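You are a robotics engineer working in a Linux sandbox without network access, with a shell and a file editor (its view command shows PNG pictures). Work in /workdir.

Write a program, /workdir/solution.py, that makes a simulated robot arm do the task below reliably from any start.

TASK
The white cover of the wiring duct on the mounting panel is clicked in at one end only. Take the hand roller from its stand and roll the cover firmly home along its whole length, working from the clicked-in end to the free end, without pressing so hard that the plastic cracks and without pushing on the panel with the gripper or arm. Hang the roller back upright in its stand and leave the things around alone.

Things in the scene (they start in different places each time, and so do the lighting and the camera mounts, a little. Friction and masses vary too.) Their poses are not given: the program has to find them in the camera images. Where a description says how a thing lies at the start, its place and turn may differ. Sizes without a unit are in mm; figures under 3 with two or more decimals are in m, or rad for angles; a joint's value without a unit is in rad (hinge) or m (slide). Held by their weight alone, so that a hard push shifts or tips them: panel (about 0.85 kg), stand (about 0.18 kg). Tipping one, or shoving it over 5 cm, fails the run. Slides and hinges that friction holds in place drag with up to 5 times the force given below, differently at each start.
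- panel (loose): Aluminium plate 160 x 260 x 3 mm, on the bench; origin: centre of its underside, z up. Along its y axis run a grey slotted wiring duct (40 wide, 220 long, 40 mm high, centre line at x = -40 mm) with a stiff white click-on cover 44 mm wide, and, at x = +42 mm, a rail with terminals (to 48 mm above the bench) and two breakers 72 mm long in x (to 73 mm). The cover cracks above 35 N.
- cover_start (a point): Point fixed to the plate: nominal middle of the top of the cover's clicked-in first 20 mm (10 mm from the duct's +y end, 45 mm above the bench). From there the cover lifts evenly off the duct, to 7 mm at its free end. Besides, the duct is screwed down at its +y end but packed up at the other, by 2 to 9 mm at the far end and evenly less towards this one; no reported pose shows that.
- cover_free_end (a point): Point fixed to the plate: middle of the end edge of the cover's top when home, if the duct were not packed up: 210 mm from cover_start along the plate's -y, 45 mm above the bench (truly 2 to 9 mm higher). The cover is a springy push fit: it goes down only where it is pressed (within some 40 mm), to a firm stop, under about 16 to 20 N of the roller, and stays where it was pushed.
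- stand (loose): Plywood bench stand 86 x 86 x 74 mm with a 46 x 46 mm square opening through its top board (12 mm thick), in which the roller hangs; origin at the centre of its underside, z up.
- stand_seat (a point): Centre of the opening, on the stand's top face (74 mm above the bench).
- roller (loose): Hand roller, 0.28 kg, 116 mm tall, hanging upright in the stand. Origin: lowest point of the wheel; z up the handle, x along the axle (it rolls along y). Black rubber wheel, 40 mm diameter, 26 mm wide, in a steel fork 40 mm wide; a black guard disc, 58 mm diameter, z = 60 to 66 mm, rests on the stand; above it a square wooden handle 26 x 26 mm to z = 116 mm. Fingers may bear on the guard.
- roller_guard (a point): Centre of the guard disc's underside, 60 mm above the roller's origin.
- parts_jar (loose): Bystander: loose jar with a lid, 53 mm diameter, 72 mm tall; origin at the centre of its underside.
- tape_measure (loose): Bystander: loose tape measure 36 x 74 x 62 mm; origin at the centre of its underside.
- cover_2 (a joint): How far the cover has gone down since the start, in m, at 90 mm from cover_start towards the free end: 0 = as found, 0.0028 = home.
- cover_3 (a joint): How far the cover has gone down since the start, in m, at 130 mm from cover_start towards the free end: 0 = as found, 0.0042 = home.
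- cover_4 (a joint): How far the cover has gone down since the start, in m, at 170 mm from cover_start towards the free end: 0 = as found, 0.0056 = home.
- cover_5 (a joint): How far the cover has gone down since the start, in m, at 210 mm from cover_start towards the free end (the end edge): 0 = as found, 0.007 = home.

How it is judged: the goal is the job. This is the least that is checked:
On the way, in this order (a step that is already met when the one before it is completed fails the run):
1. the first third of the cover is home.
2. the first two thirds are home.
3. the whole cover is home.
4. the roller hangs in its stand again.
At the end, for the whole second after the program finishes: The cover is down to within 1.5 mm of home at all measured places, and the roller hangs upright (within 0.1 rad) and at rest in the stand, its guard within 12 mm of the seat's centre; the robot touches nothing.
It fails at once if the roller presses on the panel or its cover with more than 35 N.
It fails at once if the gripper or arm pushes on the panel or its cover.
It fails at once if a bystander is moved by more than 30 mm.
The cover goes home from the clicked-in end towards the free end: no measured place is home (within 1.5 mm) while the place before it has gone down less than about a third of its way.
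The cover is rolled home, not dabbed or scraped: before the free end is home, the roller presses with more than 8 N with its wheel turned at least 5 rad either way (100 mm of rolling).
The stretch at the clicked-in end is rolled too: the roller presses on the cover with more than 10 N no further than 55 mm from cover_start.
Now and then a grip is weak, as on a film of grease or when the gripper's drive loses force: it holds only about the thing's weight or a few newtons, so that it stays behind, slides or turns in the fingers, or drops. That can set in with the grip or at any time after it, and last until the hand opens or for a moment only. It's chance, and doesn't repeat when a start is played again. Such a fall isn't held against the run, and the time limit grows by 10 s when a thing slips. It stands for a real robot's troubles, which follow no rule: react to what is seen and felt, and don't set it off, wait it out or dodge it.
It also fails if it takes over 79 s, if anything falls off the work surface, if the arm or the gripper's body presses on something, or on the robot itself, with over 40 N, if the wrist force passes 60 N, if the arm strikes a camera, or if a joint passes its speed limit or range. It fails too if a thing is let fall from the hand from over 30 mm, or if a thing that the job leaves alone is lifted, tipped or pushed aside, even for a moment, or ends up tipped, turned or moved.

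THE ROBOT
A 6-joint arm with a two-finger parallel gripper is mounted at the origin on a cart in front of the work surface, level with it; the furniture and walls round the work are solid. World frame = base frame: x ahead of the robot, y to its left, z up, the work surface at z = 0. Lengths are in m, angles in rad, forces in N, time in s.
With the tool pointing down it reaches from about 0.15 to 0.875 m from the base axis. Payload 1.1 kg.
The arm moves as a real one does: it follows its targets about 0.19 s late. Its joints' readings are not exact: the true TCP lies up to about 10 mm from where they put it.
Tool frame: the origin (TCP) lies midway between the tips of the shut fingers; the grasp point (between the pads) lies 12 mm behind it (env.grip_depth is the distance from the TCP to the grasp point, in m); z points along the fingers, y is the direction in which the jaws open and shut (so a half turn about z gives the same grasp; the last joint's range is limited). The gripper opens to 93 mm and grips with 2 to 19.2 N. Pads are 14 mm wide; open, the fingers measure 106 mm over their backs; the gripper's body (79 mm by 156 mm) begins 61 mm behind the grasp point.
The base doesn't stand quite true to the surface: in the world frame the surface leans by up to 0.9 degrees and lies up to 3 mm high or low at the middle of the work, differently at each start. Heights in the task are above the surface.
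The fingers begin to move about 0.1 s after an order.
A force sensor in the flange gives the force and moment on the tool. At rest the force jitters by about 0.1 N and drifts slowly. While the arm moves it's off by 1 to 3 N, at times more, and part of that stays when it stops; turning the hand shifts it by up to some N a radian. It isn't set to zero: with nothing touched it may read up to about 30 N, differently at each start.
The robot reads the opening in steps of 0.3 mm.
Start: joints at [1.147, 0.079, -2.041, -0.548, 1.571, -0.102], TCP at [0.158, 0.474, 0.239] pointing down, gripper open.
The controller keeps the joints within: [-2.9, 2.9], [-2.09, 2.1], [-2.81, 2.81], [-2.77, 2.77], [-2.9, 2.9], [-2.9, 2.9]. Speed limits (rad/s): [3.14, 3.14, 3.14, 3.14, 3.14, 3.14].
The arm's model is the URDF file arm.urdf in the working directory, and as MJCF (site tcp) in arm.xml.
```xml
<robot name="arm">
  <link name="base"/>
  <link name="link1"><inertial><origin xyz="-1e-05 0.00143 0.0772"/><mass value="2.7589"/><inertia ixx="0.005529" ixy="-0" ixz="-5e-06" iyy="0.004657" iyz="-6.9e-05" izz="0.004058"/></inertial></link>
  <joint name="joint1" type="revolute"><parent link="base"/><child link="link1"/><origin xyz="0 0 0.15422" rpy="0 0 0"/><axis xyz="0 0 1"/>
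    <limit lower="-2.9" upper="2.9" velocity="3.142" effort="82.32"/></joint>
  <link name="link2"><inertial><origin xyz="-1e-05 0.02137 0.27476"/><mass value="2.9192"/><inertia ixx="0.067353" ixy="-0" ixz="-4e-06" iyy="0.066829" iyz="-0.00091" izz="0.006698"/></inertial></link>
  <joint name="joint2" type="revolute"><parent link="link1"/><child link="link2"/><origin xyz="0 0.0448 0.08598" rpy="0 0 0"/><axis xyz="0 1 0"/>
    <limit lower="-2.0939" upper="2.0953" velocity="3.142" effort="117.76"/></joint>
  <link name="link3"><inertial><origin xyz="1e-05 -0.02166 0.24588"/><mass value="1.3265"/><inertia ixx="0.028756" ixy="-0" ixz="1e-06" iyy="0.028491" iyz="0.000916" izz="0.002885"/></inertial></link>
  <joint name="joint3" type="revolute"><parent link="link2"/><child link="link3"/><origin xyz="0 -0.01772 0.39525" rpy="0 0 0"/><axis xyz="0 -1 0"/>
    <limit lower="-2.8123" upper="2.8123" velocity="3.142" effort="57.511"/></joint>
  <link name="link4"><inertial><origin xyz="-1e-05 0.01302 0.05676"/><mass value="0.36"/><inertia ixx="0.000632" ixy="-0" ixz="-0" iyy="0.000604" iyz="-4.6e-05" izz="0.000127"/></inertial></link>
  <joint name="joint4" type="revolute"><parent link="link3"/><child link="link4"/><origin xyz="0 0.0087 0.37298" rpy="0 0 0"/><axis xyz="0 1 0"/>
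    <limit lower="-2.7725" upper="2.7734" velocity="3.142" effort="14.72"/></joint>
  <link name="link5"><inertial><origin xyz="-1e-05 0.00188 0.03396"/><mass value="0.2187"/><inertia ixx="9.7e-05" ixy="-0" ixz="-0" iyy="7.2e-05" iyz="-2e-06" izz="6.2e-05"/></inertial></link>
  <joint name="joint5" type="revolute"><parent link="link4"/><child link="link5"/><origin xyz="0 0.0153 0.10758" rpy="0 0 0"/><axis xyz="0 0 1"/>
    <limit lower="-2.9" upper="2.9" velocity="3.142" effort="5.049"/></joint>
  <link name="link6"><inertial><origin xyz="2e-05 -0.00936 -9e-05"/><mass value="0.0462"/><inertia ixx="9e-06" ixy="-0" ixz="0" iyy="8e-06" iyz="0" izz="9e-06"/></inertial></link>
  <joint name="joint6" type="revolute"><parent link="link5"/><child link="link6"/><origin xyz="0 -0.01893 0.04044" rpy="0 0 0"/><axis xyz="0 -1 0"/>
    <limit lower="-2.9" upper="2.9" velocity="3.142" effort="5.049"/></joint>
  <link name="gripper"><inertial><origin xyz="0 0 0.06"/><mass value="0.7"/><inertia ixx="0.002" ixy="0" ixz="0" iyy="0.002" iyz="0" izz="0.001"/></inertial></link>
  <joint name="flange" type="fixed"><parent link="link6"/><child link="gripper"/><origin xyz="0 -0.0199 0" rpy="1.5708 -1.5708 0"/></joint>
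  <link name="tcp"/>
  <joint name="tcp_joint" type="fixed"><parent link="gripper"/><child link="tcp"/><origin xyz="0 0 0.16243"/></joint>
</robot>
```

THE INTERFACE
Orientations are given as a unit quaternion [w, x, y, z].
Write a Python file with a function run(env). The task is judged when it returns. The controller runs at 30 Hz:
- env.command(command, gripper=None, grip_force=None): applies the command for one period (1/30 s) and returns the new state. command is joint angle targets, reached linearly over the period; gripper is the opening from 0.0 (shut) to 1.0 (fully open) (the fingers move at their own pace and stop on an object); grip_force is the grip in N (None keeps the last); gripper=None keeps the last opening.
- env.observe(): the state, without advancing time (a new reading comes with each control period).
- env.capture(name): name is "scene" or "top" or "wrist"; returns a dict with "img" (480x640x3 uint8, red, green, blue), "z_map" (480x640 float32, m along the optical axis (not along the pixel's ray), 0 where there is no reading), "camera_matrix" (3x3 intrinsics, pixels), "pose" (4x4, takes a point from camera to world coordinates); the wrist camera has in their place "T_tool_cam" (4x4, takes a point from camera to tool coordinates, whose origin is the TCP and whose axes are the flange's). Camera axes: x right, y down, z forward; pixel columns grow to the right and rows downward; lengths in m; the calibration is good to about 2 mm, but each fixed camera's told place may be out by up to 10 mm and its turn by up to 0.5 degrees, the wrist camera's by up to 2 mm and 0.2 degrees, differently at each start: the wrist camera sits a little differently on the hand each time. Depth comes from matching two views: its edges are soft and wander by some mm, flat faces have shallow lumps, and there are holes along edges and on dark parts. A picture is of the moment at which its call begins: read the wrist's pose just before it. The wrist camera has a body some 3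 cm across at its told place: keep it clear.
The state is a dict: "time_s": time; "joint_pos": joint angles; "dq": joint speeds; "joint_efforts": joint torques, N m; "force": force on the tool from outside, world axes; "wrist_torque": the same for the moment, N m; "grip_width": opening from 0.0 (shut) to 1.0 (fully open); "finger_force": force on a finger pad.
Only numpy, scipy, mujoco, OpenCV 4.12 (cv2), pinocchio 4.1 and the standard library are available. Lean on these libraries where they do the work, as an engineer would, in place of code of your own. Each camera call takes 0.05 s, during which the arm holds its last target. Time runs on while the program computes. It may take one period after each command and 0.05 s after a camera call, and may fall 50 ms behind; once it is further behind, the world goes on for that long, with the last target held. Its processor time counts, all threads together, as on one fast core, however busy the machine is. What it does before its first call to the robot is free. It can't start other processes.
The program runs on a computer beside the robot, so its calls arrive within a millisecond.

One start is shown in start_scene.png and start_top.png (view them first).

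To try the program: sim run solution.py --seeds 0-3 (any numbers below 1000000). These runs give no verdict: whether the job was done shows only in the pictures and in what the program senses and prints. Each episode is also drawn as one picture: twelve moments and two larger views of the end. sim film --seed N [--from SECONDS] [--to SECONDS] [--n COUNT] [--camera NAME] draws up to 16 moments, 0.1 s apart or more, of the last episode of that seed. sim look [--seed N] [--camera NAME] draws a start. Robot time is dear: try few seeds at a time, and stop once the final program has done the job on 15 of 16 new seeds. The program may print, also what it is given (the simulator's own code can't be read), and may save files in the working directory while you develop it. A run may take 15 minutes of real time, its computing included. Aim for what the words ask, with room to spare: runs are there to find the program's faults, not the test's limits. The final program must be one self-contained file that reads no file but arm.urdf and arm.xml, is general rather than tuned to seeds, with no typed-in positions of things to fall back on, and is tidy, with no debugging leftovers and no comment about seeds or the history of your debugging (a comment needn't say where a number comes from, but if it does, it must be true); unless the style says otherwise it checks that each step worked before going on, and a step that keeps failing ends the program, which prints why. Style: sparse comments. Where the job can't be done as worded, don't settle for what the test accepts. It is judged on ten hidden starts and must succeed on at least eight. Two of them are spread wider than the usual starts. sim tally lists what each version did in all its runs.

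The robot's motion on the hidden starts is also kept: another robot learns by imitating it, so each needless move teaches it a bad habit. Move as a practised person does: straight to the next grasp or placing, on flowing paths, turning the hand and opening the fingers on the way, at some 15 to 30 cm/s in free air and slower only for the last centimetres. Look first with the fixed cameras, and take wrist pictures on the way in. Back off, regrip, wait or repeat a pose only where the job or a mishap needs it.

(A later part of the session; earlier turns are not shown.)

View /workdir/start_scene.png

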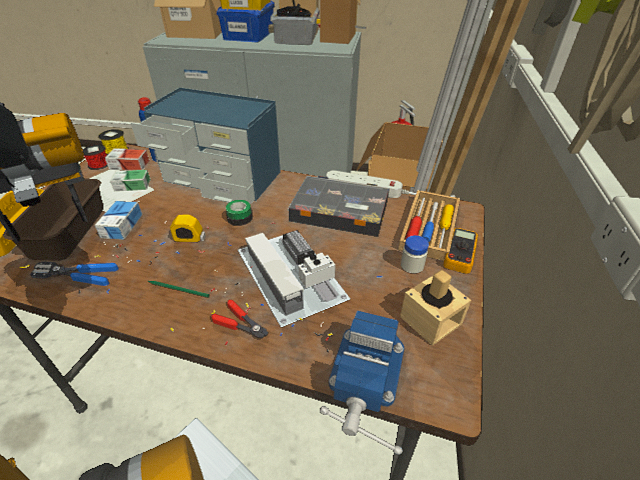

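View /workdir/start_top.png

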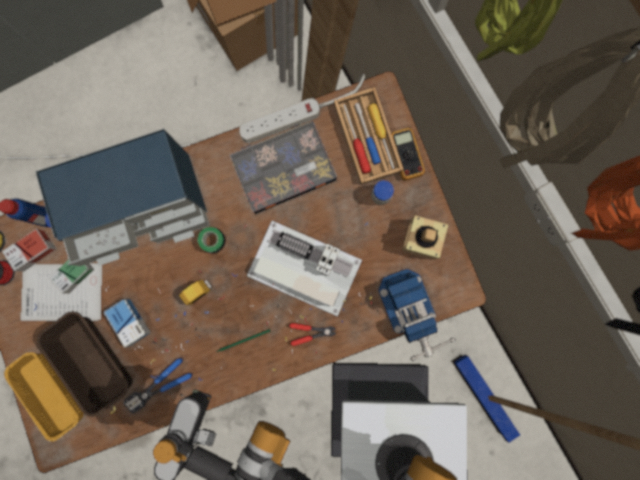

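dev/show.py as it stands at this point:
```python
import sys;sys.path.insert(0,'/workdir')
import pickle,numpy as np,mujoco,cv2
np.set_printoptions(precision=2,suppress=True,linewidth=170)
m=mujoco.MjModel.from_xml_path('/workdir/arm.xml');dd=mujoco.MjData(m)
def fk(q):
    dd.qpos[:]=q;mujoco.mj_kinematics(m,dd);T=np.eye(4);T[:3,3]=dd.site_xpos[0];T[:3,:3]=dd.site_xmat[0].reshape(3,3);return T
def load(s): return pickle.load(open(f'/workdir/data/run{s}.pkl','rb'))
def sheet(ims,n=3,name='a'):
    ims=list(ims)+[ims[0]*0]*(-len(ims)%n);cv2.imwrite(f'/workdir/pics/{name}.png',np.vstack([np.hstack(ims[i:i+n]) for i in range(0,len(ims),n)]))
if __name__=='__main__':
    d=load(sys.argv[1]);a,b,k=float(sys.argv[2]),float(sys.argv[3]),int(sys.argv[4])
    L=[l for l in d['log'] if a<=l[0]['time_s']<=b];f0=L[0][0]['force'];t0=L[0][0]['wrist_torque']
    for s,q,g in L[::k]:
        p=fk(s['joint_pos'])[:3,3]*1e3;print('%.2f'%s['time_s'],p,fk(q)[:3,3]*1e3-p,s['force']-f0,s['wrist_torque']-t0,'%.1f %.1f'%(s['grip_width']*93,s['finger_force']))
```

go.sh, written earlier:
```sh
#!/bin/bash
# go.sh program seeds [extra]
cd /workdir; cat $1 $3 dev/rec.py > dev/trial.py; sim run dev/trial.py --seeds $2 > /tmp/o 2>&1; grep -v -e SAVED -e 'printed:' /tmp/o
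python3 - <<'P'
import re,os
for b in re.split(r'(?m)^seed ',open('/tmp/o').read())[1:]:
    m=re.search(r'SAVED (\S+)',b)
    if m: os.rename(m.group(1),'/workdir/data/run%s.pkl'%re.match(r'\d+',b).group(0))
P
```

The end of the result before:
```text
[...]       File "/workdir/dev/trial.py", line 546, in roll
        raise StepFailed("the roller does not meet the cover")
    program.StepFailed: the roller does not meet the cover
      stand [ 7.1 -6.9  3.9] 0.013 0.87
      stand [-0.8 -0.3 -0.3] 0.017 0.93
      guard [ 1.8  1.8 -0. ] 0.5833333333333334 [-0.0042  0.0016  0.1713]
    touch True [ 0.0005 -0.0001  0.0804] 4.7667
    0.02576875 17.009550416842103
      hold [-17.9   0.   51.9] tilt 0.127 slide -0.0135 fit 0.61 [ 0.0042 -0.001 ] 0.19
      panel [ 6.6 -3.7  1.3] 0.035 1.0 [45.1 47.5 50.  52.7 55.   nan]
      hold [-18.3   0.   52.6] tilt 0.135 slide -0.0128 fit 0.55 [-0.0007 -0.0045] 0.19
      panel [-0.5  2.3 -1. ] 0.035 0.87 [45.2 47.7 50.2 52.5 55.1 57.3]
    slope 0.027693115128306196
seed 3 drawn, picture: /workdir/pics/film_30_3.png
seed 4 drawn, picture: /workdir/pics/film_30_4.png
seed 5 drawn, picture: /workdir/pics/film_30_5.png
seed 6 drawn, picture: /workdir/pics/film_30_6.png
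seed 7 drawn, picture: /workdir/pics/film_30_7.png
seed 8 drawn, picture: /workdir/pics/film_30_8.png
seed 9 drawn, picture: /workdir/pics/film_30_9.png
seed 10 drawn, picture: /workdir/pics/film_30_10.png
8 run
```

```bash
cd /workdir/dev; python3 show.py 10 4.3 9.7 3; python3 -c "
from show import *
sheet([c['img'][...,::-1] for n,s,c in load(10)['shots'][3:6]]+[c['img'][...,::-1] for n,s,c in load(6)['shots'][5:8]])"; python3 show.py 6 9.2 15.4 6
```

View /workdir/pics/a.png

```text
4.30 [606.96 -55.37  92.42] [-0.06  0.38 -4.  ] [0. 0. 0.] [0. 0. 0.] 35.1 0.0
4.40 [607.08 -55.2   90.4 ] [-0.19  0.22 -3.18] [ 0.39 -0.71 -0.17] [ 0.  0. -0.] 35.1 0.0
4.50 [607.11 -55.09  88.88] [-0.21  0.12 -2.87] [-0.16 -0.96 -0.35] [ 0.01  0.   -0.  ] 35.1 0.0
4.60 [607.06 -55.03  87.47] [-0.16  0.07 -2.65] [ 0.45 -1.34 -0.49] [ 0.02  0.   -0.  ] 35.1 0.0
4.70 [607.01 -54.99  86.1 ] [-0.11  0.05 -2.49] [-0.45 -1.3  -0.79] [ 0.03 -0.02 -0.01] 35.1 0.0
4.80 [607.57 -55.11  85.77] [-0.67  0.17 -0.28] [-2.53 -0.53  5.32] [ 0.02  0.37 -0.02] 35.1 2.9
4.90 [607.78 -55.55  85.77] [-0.88  0.61 -0.29] [-0.51 -2.92  4.42] [-0.29 -0.04 -0.03] 31.6 2.5
5.00 [607.77 -55.51  85.77] [-0.88  0.58 -0.29] [-0.51 -1.44  4.69] [-0.19  0.04 -0.02] 25.8 21.8
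5.10 [607.77 -55.49  85.76] [-0.86  0.56 -0.27] [ 0.03 -1.3   4.49] [-0.17 -0.08  0.02] 26.0 10.0
5.20 [607.76 -55.49  85.76] [-0.86  0.55  0.66] [-0.03 -1.21  4.65] [-0.14 -0.09  0.04] 26.0 7.7
5.30 [607.56 -55.48  85.78] [-0.67  0.5   4.45] [ 0.58 -2.32  3.36] [-0.23 -0.13  0.03] 26.0 7.1
5.40 [606.2  -54.97  86.14] [ 0.69 -0.09 11.96] [ 0.83 -0.95 -1.96] [-0.08 -0.05 -0.  ] 26.0 7.2
5.50 [605.21 -54.8   90.12] [ 1.66 -0.37 19.79] [ 0.59 -0.93 -2.34] [-0.13 -0.02 -0.  ] 26.0 7.5
5.60 [605.47 -54.78  99.35] [ 1.38 -0.53 24.95] [-0.06 -0.64 -1.48] [-0.12 -0.01 -0.02] 26.0 7.5
5.70 [606.29 -54.85 112.37] [ 0.54 -0.59 26.72] [ 0.37 -0.91 -1.78] [-0.08 -0.02 -0.  ] 26.0 7.5
5.80 [606.7  -54.82 126.65] [ 0.11 -0.75 25.38] [-0.13 -1.   -2.27] [-0.01 -0.02 -0.01] 25.8 7.5
5.90 [607.02 -54.81 140.69] [-0.23 -0.84 20.69] [ 0.18  0.58 -1.01] [ 0.02 -0.02 -0.  ] 10.6 0.0
6.00 [607.19 -54.85 152.7 ] [-0.61 -0.34 13.87] [-0.3   0.18 -0.43] [ 0.03 -0.02 -0.  ] 1.3 0.0
6.10 [607.03 -54.82 160.96] [-2.4   4.46  7.39] [-0.77 -1.17 -0.85] [ 0.04 -0.04 -0.  ] 0.5 0.0
6.20 [606.15 -53.49 165.65] [-6.55 15.7   2.94] [-0.42 -1.73 -1.36] [-0.   -0.02 -0.01] 0.5 0.0
6.30 [603.61 -46.47 168.03] [-12.04  28.74   0.73] [ 0.29 -2.05 -1.33] [-0.01 -0.01  0.01] 0.5 0.0
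6.40 [597.34 -31.98 168.08] [-15.31  38.08   0.86] [ 0.32 -1.32 -0.86] [-0.02 -0.    0.01] 0.5 0.0
6.50 [589.5  -11.82 168.49] [-17.15  42.07   0.65] [ 0.03 -1.29 -0.45] [ 0.01 -0.02  0.  ] 0.5 0.0
6.60 [580.64  10.93 168.94] [-17.96  43.48   0.4 ] [-0.17 -1.04  0.1 ] [0.01 0.   0.02] 0.5 0.0
6.70 [571.28  34.58 169.26] [-18.27  43.98   0.27] [ 1.66 -1.88 -0.15] [ 0.04 -0.01  0.02] 0.5 0.0
6.80 [561.7   58.55 169.51] [-18.37  44.16   0.22] [ 1.44 -1.06 -0.88] [ 0.03 -0.    0.05] 0.5 0.0
6.90 [552.06  82.63 169.73] [-18.39  44.23   0.19] [-0.51 -1.28 -0.25] [ 0.03 -0.02  0.01] 0.5 0.0
7.00 [542.38 106.73 169.94] [-18.39  44.29   0.17] [ 0.38 -0.19 -1.06] [ 0.02 -0.01  0.01] 0.5 0.0
7.10 [532.69 130.83 170.15] [-18.37  44.33   0.17] [-0.18 -0.99 -1.67] [ 0.02 -0.    0.02] 0.5 0.0
7.25 [518.7  165.46 170.45] [-15.48  37.84  -0.04] [ 0.43 -1.92 -1.2 ] [0.04 0.01 0.02] 0.5 0.0
7.35 [510.92 185.15 170.61] [-18.26  49.88  -1.67] [ 0.03 -1.88  0.03] [-0.05 -0.04 -0.01] 0.5 0.0
7.45 [501.88 211.46 171.02] [-15.09  46.97  -4.72] [ 0.02  0.63 -1.32] [ 0.02 -0.01 -0.02] 0.5 0.0
7.55 [494.07 237.46 170.41] [-12.61  44.28  -7.14] [-0.42 -1.29 -0.01] [ 0.06 -0.   -0.  ] 0.5 0.0
7.65 [487.42 261.7  167.86] [-12.07  42.9   -7.12] [ 1.21 -1.29 -0.63] [ 0.08  0.01 -0.  ] 0.5 0.0
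7.75 [481.02 285.06 164.95] [-11.78  38.14  -7.32] [ 1.14 -2.26  0.25] [ 0.09  0.04 -0.02] 0.5 0.0
7.85 [473.76 305.93 161.17] [-8.76 28.34 -9.  ] [ 0.44 -0.89 -0.52] [ 0.12  0.07 -0.02] 0.5 0.0
7.95 [468.01 322.23 157.01] [ -4.47  15.85 -13.28] [-0.44 -1.12 -0.11] [ 0.12  0.08 -0.02] 0.5 0.0
8.10 [464.38 334.58 146.84] [ -0.92   3.86 -12.99] [ 0.08  0.18 -0.36] [ 0.12  0.07 -0.04] 0.5 0.0
8.20 [464.54 337.29 140.15] [ -1.21   2.12 -18.74] [-0.05  0.04  0.43] [ 0.08  0.08 -0.04] 0.5 0.0
8.30 [464.5  338.43 131.17] [ -1.33   1.91 -14.22] [ 0.64 -0.58  0.67] [ 0.08  0.08 -0.02] 0.5 0.0
8.40 [463.67 339.08 122.4 ] [-0.56  1.55 -7.02] [ 0.08 -0.33 -0.57] [ 0.09  0.08 -0.05] 0.5 0.0
8.50 [463.34 339.8  117.82] [-0.22  0.84 -3.4 ] [ 0.59 -0.99 -0.94] [ 0.09  0.07 -0.05] 0.5 0.0
8.60 [463.36 340.33 115.97] [-0.24  0.34 -2.94] [ 0.13 -0.71  0.28] [ 0.07  0.08 -0.06] 0.5 0.0
8.70 [463.36 340.58 114.64] [-0.25  0.11 -3.02] [-0.05 -0.78 -0.01] [ 0.08  0.08 -0.06] 0.5 0.0
8.80 [463.3  340.67 113.18] [-0.18  0.04 -2.95] [-0.37 -1.34 -0.7 ] [ 0.09  0.07 -0.06] 0.5 0.0
8.90 [463.23 340.7  111.65] [-0.11  0.03 -2.83] [-0.38 -0.82 -0.3 ] [ 0.09  0.07 -0.07] 0.5 0.0
9.00 [463.19 340.73 110.16] [-0.07  0.03 -2.73] [ 0.04 -0.58 -0.29] [ 0.1   0.07 -0.04] 0.5 0.0
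9.10 [463.16 340.75 108.69] [-0.04  0.03 -2.67] [ 0.29 -1.44 -0.29] [ 0.11  0.08 -0.03] 0.5 0.0
9.20 [463.14 340.77 107.26] [-0.03  0.03 -2.63] [ 0.4  -0.99 -0.77] [ 0.09  0.08 -0.06] 0.5 0.0
9.30 [463.13 340.79 105.84] [-0.02  0.03 -2.61] [ 0.31 -1.31 -0.82] [ 0.11  0.06 -0.03] 0.5 0.0
9.40 [463.13 340.82 104.43] [-0.01  0.03 -2.6 ] [ 0.54 -1.18 -0.82] [ 0.11  0.06 -0.04] 0.5 0.0
9.50 [463.12 340.84 103.02] [-0.01  0.03 -2.59] [ 0.5  -1.24 -0.8 ] [ 0.12  0.06 -0.04] 0.5 0.0
9.60 [463.12 340.86 101.62] [-0.    0.03 -2.14] [ 0.37 -0.56 -0.95] [ 0.11  0.05 -0.05] 0.5 0.0
9.70 [463.09 340.86 100.37] [ 0.03  0.03 -1.  ] [ 0.12 -0.51 -0.82] [ 0.09  0.07 -0.06] 0.5 0.0
9.20 [422.09 336.31 124.09] [-0.1   0.03 -2.78] [0. 0. 0.] [0. 0. 0.] 26.3 20.3
9.40 [422.3  336.71 121.67] [-0.31 -0.33 -3.16] [-0.86 -0.93  4.65] [-0.08  0.34  0.02] 26.3 21.2
9.60 [422.41 337.23 121.5 ] [-4.12 -3.18 -5.02] [-1.77 -0.95 10.69] [-0.09  0.59  0.02] 26.3 22.1
9.80 [422.06 337.06 121.32] [ -7.65  -5.45 -10.15] [-0.55 -0.11 18.44] [0.1  0.29 0.  ] 26.3 23.1
10.00 [421.86 336.96 121.21] [ -7.3   -5.83 -10.18] [-0.08  0.84 22.78] [0.22 0.11 0.01] 26.3 23.9
10.20 [421.81 336.88 121.16] [ -5.77  -9.58 -10.08] [ 0.04  1.3  25.53] [0.33 0.12 0.  ] 26.3 24.3
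10.40 [423.27 333.25 121.16] [ -4.15 -13.91  -9.45] [-1.43  1.24 26.62] [ 0.18  0.22 -0.03] 26.3 24.5
10.60 [425.81 325.28 121.06] [ -3.14 -15.11  -8.87] [-1.73  2.4  26.05] [0.5  0.43 0.01] 26.3 24.2
10.80 [428.98 316.37 121.37] [ -2.76 -15.37  -8.67] [-3.11  2.33 26.14] [0.45 0.69 0.04] 26.3 24.3
11.00 [432.18 307.28 121.71] [ -2.41 -15.44  -8.32] [-4.08  2.4  28.01] [0.49 0.99 0.03] 26.3 24.4
11.20 [434.85 299.16 122.12] [ -1.51 -16.5   -8.03] [-3.92  3.96 26.89] [0.9  1.21 0.05] 26.3 24.2
11.40 [438.91 288.34 122.4 ] [ -2.01 -14.84  -7.59] [-5.99  1.91 27.7 ] [0.3  1.36 0.01] 26.3 24.5
11.60 [442.15 279.07 122.75] [ -1.69 -14.74  -7.2 ] [-6.55  1.37 27.44] [0.28 1.55 0.01] 26.3 24.6
11.80 [445.15 270.48 123.17] [ -1.13 -15.31  -6.92] [-6.4   3.93 26.54] [0.84 1.64 0.02] 26.3 24.2
12.00 [448.66 261.73 123.47] [ -1.07 -15.73  -7.1 ] [-6.32  4.98 24.37] [1.13 1.33 0.03] 26.3 23.6
12.25 [453.89 248.45 123.81] [ -2.74 -11.61  -7.01] [-5.84  0.74 26.31] [0.24 1.44 0.06] 26.3 24.0
12.45 [457.04 240.05 124.12] [ -0.83 -16.16  -6.59] [-6.65  2.13 26.84] [0.33 1.59 0.05] 26.3 24.1
12.65 [461.08 229.84 124.58] [ -0.62 -16.86  -6.66] [-5.16  5.19 23.  ] [1.24 1.16 0.05] 26.3 23.0
12.85 [465.46 219.19 124.93] [ -1.36 -15.5   -6.93] [-6.96  4.67 24.74] [1.01 1.42 0.05] 26.3 23.3
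13.05 [469.88 207.73 125.22] [ -2.2 -13.2  -6.8] [-5.23  1.44 25.33] [0.32 1.43 0.06] 26.3 23.6
13.25 [473.04 199.31 125.57] [ -1.78 -13.94  -6.62] [-7.83  3.11 26.81] [0.72 1.88 0.05] 26.3 24.7
13.45 [476.35 191.13 125.87] [ -1.51 -14.91  -6.65] [-5.31  5.69 24.12] [1.36 1.22 0.07] 26.3 23.9
13.65 [479.87 181.84 126.19] [ -1.44 -14.77  -6.57] [-6.    5.1  26.68] [1.19 1.47 0.06] 26.3 24.3
13.90 [484.83 168.37 126.62] [ -2.47 -11.32  -6.37] [-5.3   1.72 27.02] [0.42 1.28 0.05] 26.3 24.3
14.10 [487.75 160.62 126.98] [ -0.09 -17.07  -6.02] [-8.96  6.05 28.56] [1.31 1.95 0.05] 26.3 24.6
14.30 [492.13 148.92 127.48] [ -1.31 -13.41  -6.78] [-3.82  6.25 21.12] [1.34 0.82 0.03] 26.3 22.4
14.50 [495.15 141.25 127.74] [-3.78 -7.15 -7.46] [-4.77  4.48 23.58] [1.06 1.13 0.03] 26.3 22.9
14.70 [496.22 138.78 127.83] [-4.84 -4.69 -7.58] [-4.77  3.24 25.31] [0.74 1.15 0.05] 26.3 23.1
14.90 [496.42 138.28 127.85] [-5.04 -4.19 -7.58] [-5.2   3.59 25.49] [0.67 1.13 0.05] 26.3 23.1
15.10 [496.68 138.07 127.98] [ 1.04 -3.04 -0.41] [-4.84  2.88 21.66] [0.53 1.16 0.04] 26.3 22.7
15.30 [498.04 136.95 128.69] [ 2.12 -1.53  2.27] [-3.32  0.38  8.95] [-0.02  0.77  0.02] 26.3 21.6
```

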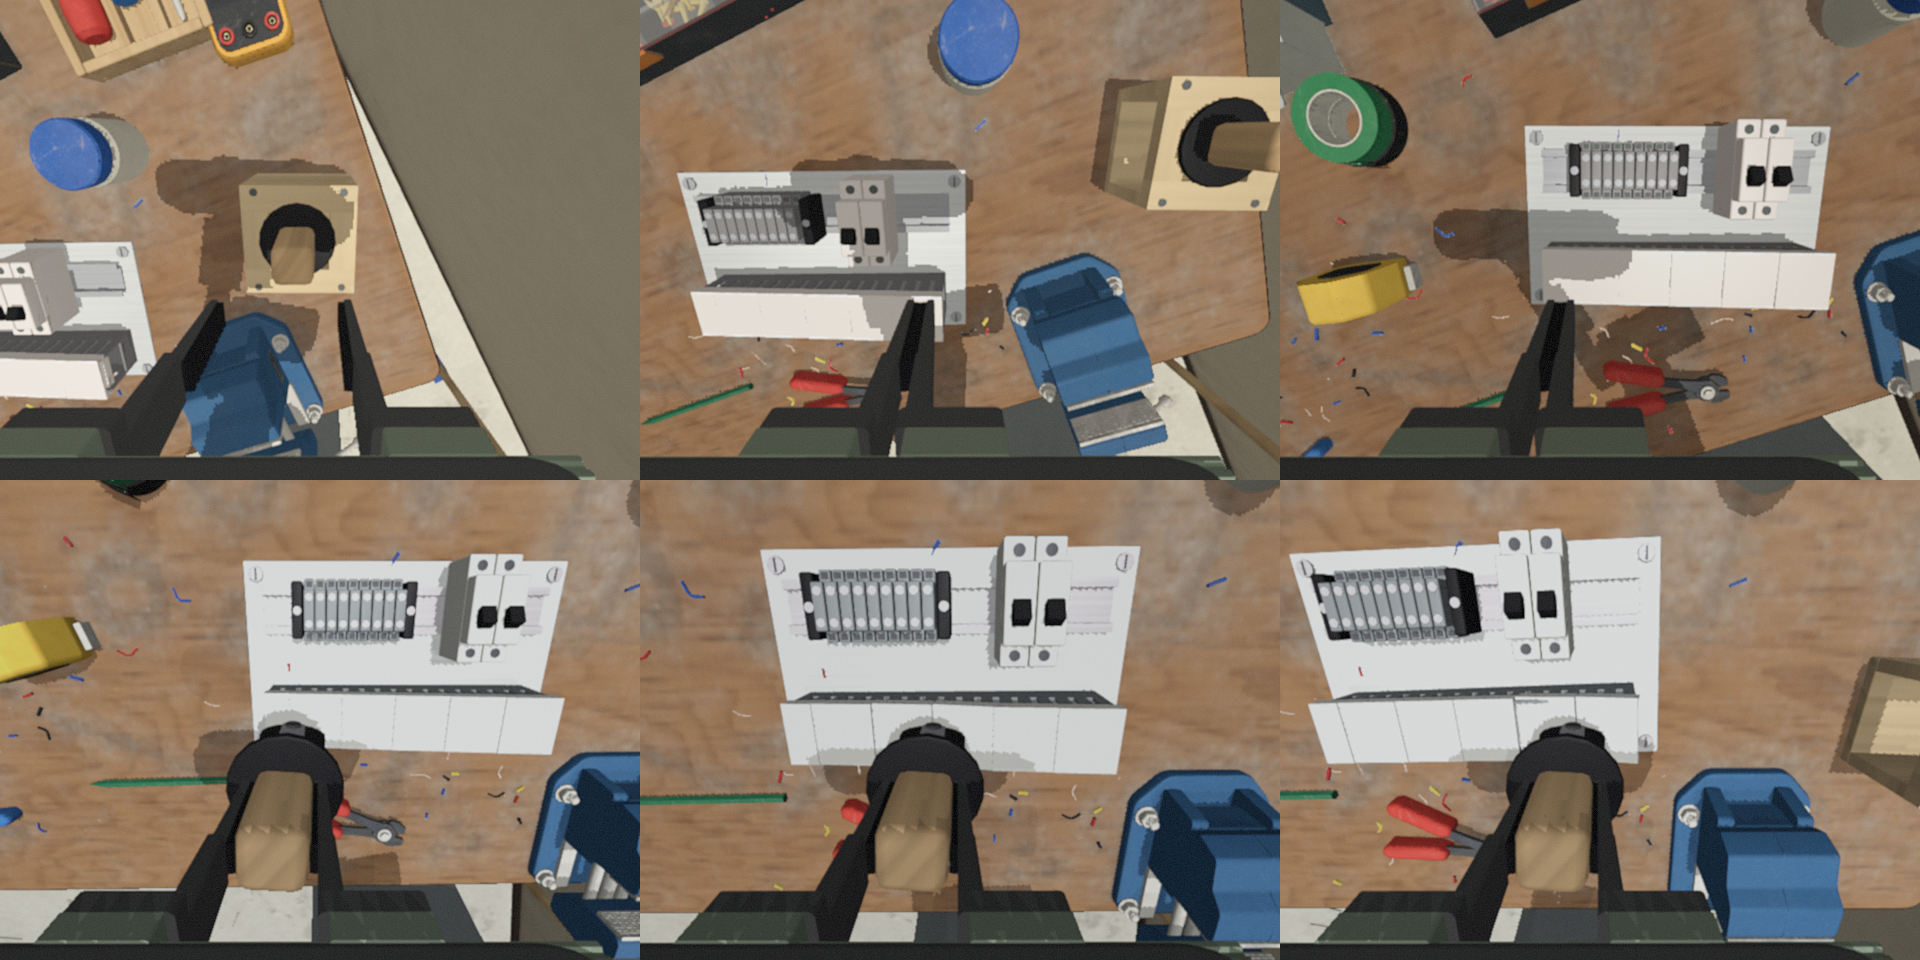

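```bash
cd /workdir; cat > dev/e2.py <<'E'
def run(env):
    job=Job(env);arm=job.arm
    job.stand=job.stand.moved(0,0,np.pi/2)
    job.take()
    p=arm.goal()[0];arm.stroke(p+UP*.09,speed=.15)
    arm.stroke(job.panel.point([-.04,.1,.17]),job.panel.R@FLIP,overlap=.25)
    arm.run(leave=1.3);arm.look();arm.run(leave=.9);arm.opening=.05;arm.wait(.3);arm.halt()
    arm.stroke(arm.p+UP*.08);arm.run();arm.wait(.5)
    arm.look();arm.look('scene');arm.look('top')
E
dev/go.sh dev/v1sol.py 3-4 dev/e2.py | grep -v face; cd dev; python3 -c "
from show import *
ims=[]
for k in (3,4):
    S=load(k)['shots']
    ims+=[cv2.resize(np.uint8(255*(S[4][2]['img'][220:340,210:370,::-1]/255)**.6),(640,480),interpolation=2)]+[c['img'][...,::-1] for n,s,c in S[5:]]
sheet(ims,4)"
```

View /workdir/pics/a.png

```text
seed 3: ran (10.13 s, 0.23 s of it while the program computed)
  peaks (forces smoothed over 0.04 s; joint_speed as a share of its limit): {'wrist_N': 7.6, 'joint_speed': 0.57}
      stand [27.  -9.8  5.5] 1.779 0.4
      stand [-9.7  0.7 -0.5] 1.775 0.4
      guard [-8.   0.7 -0. ] 0.25 [0.0118 0.0021 0.1709]
    touch True [-0.0001 -0.0004  0.0787] 4.8
    0.02576875 22.56679334677756
seed 4: ran (10.55 s, 0.22 s of it while the program computed)
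  peaks (forces smoothed over 0.04 s; joint_speed as a share of its limit): {'wrist_N': 6.54, 'joint_speed': 0.53}
      stand [-11.7 -12.2  16.6] 2.166 0.76
      stand [-0.8  1.  -0.6] 2.161 0.79
      guard [ 1.2 -0.2 -0. ] 0.6041666666666666 [0.0042 0.0022 0.1694]
    touch True [-0.0001 -0.0002  0.08  ] 4.6167
    0.02576875 22.44355821982026
seed 3 drawn, picture: /workdir/pics/film_32_3.png
seed 4 drawn, picture: /workdir/pics/film_32_4.png
2 run
```

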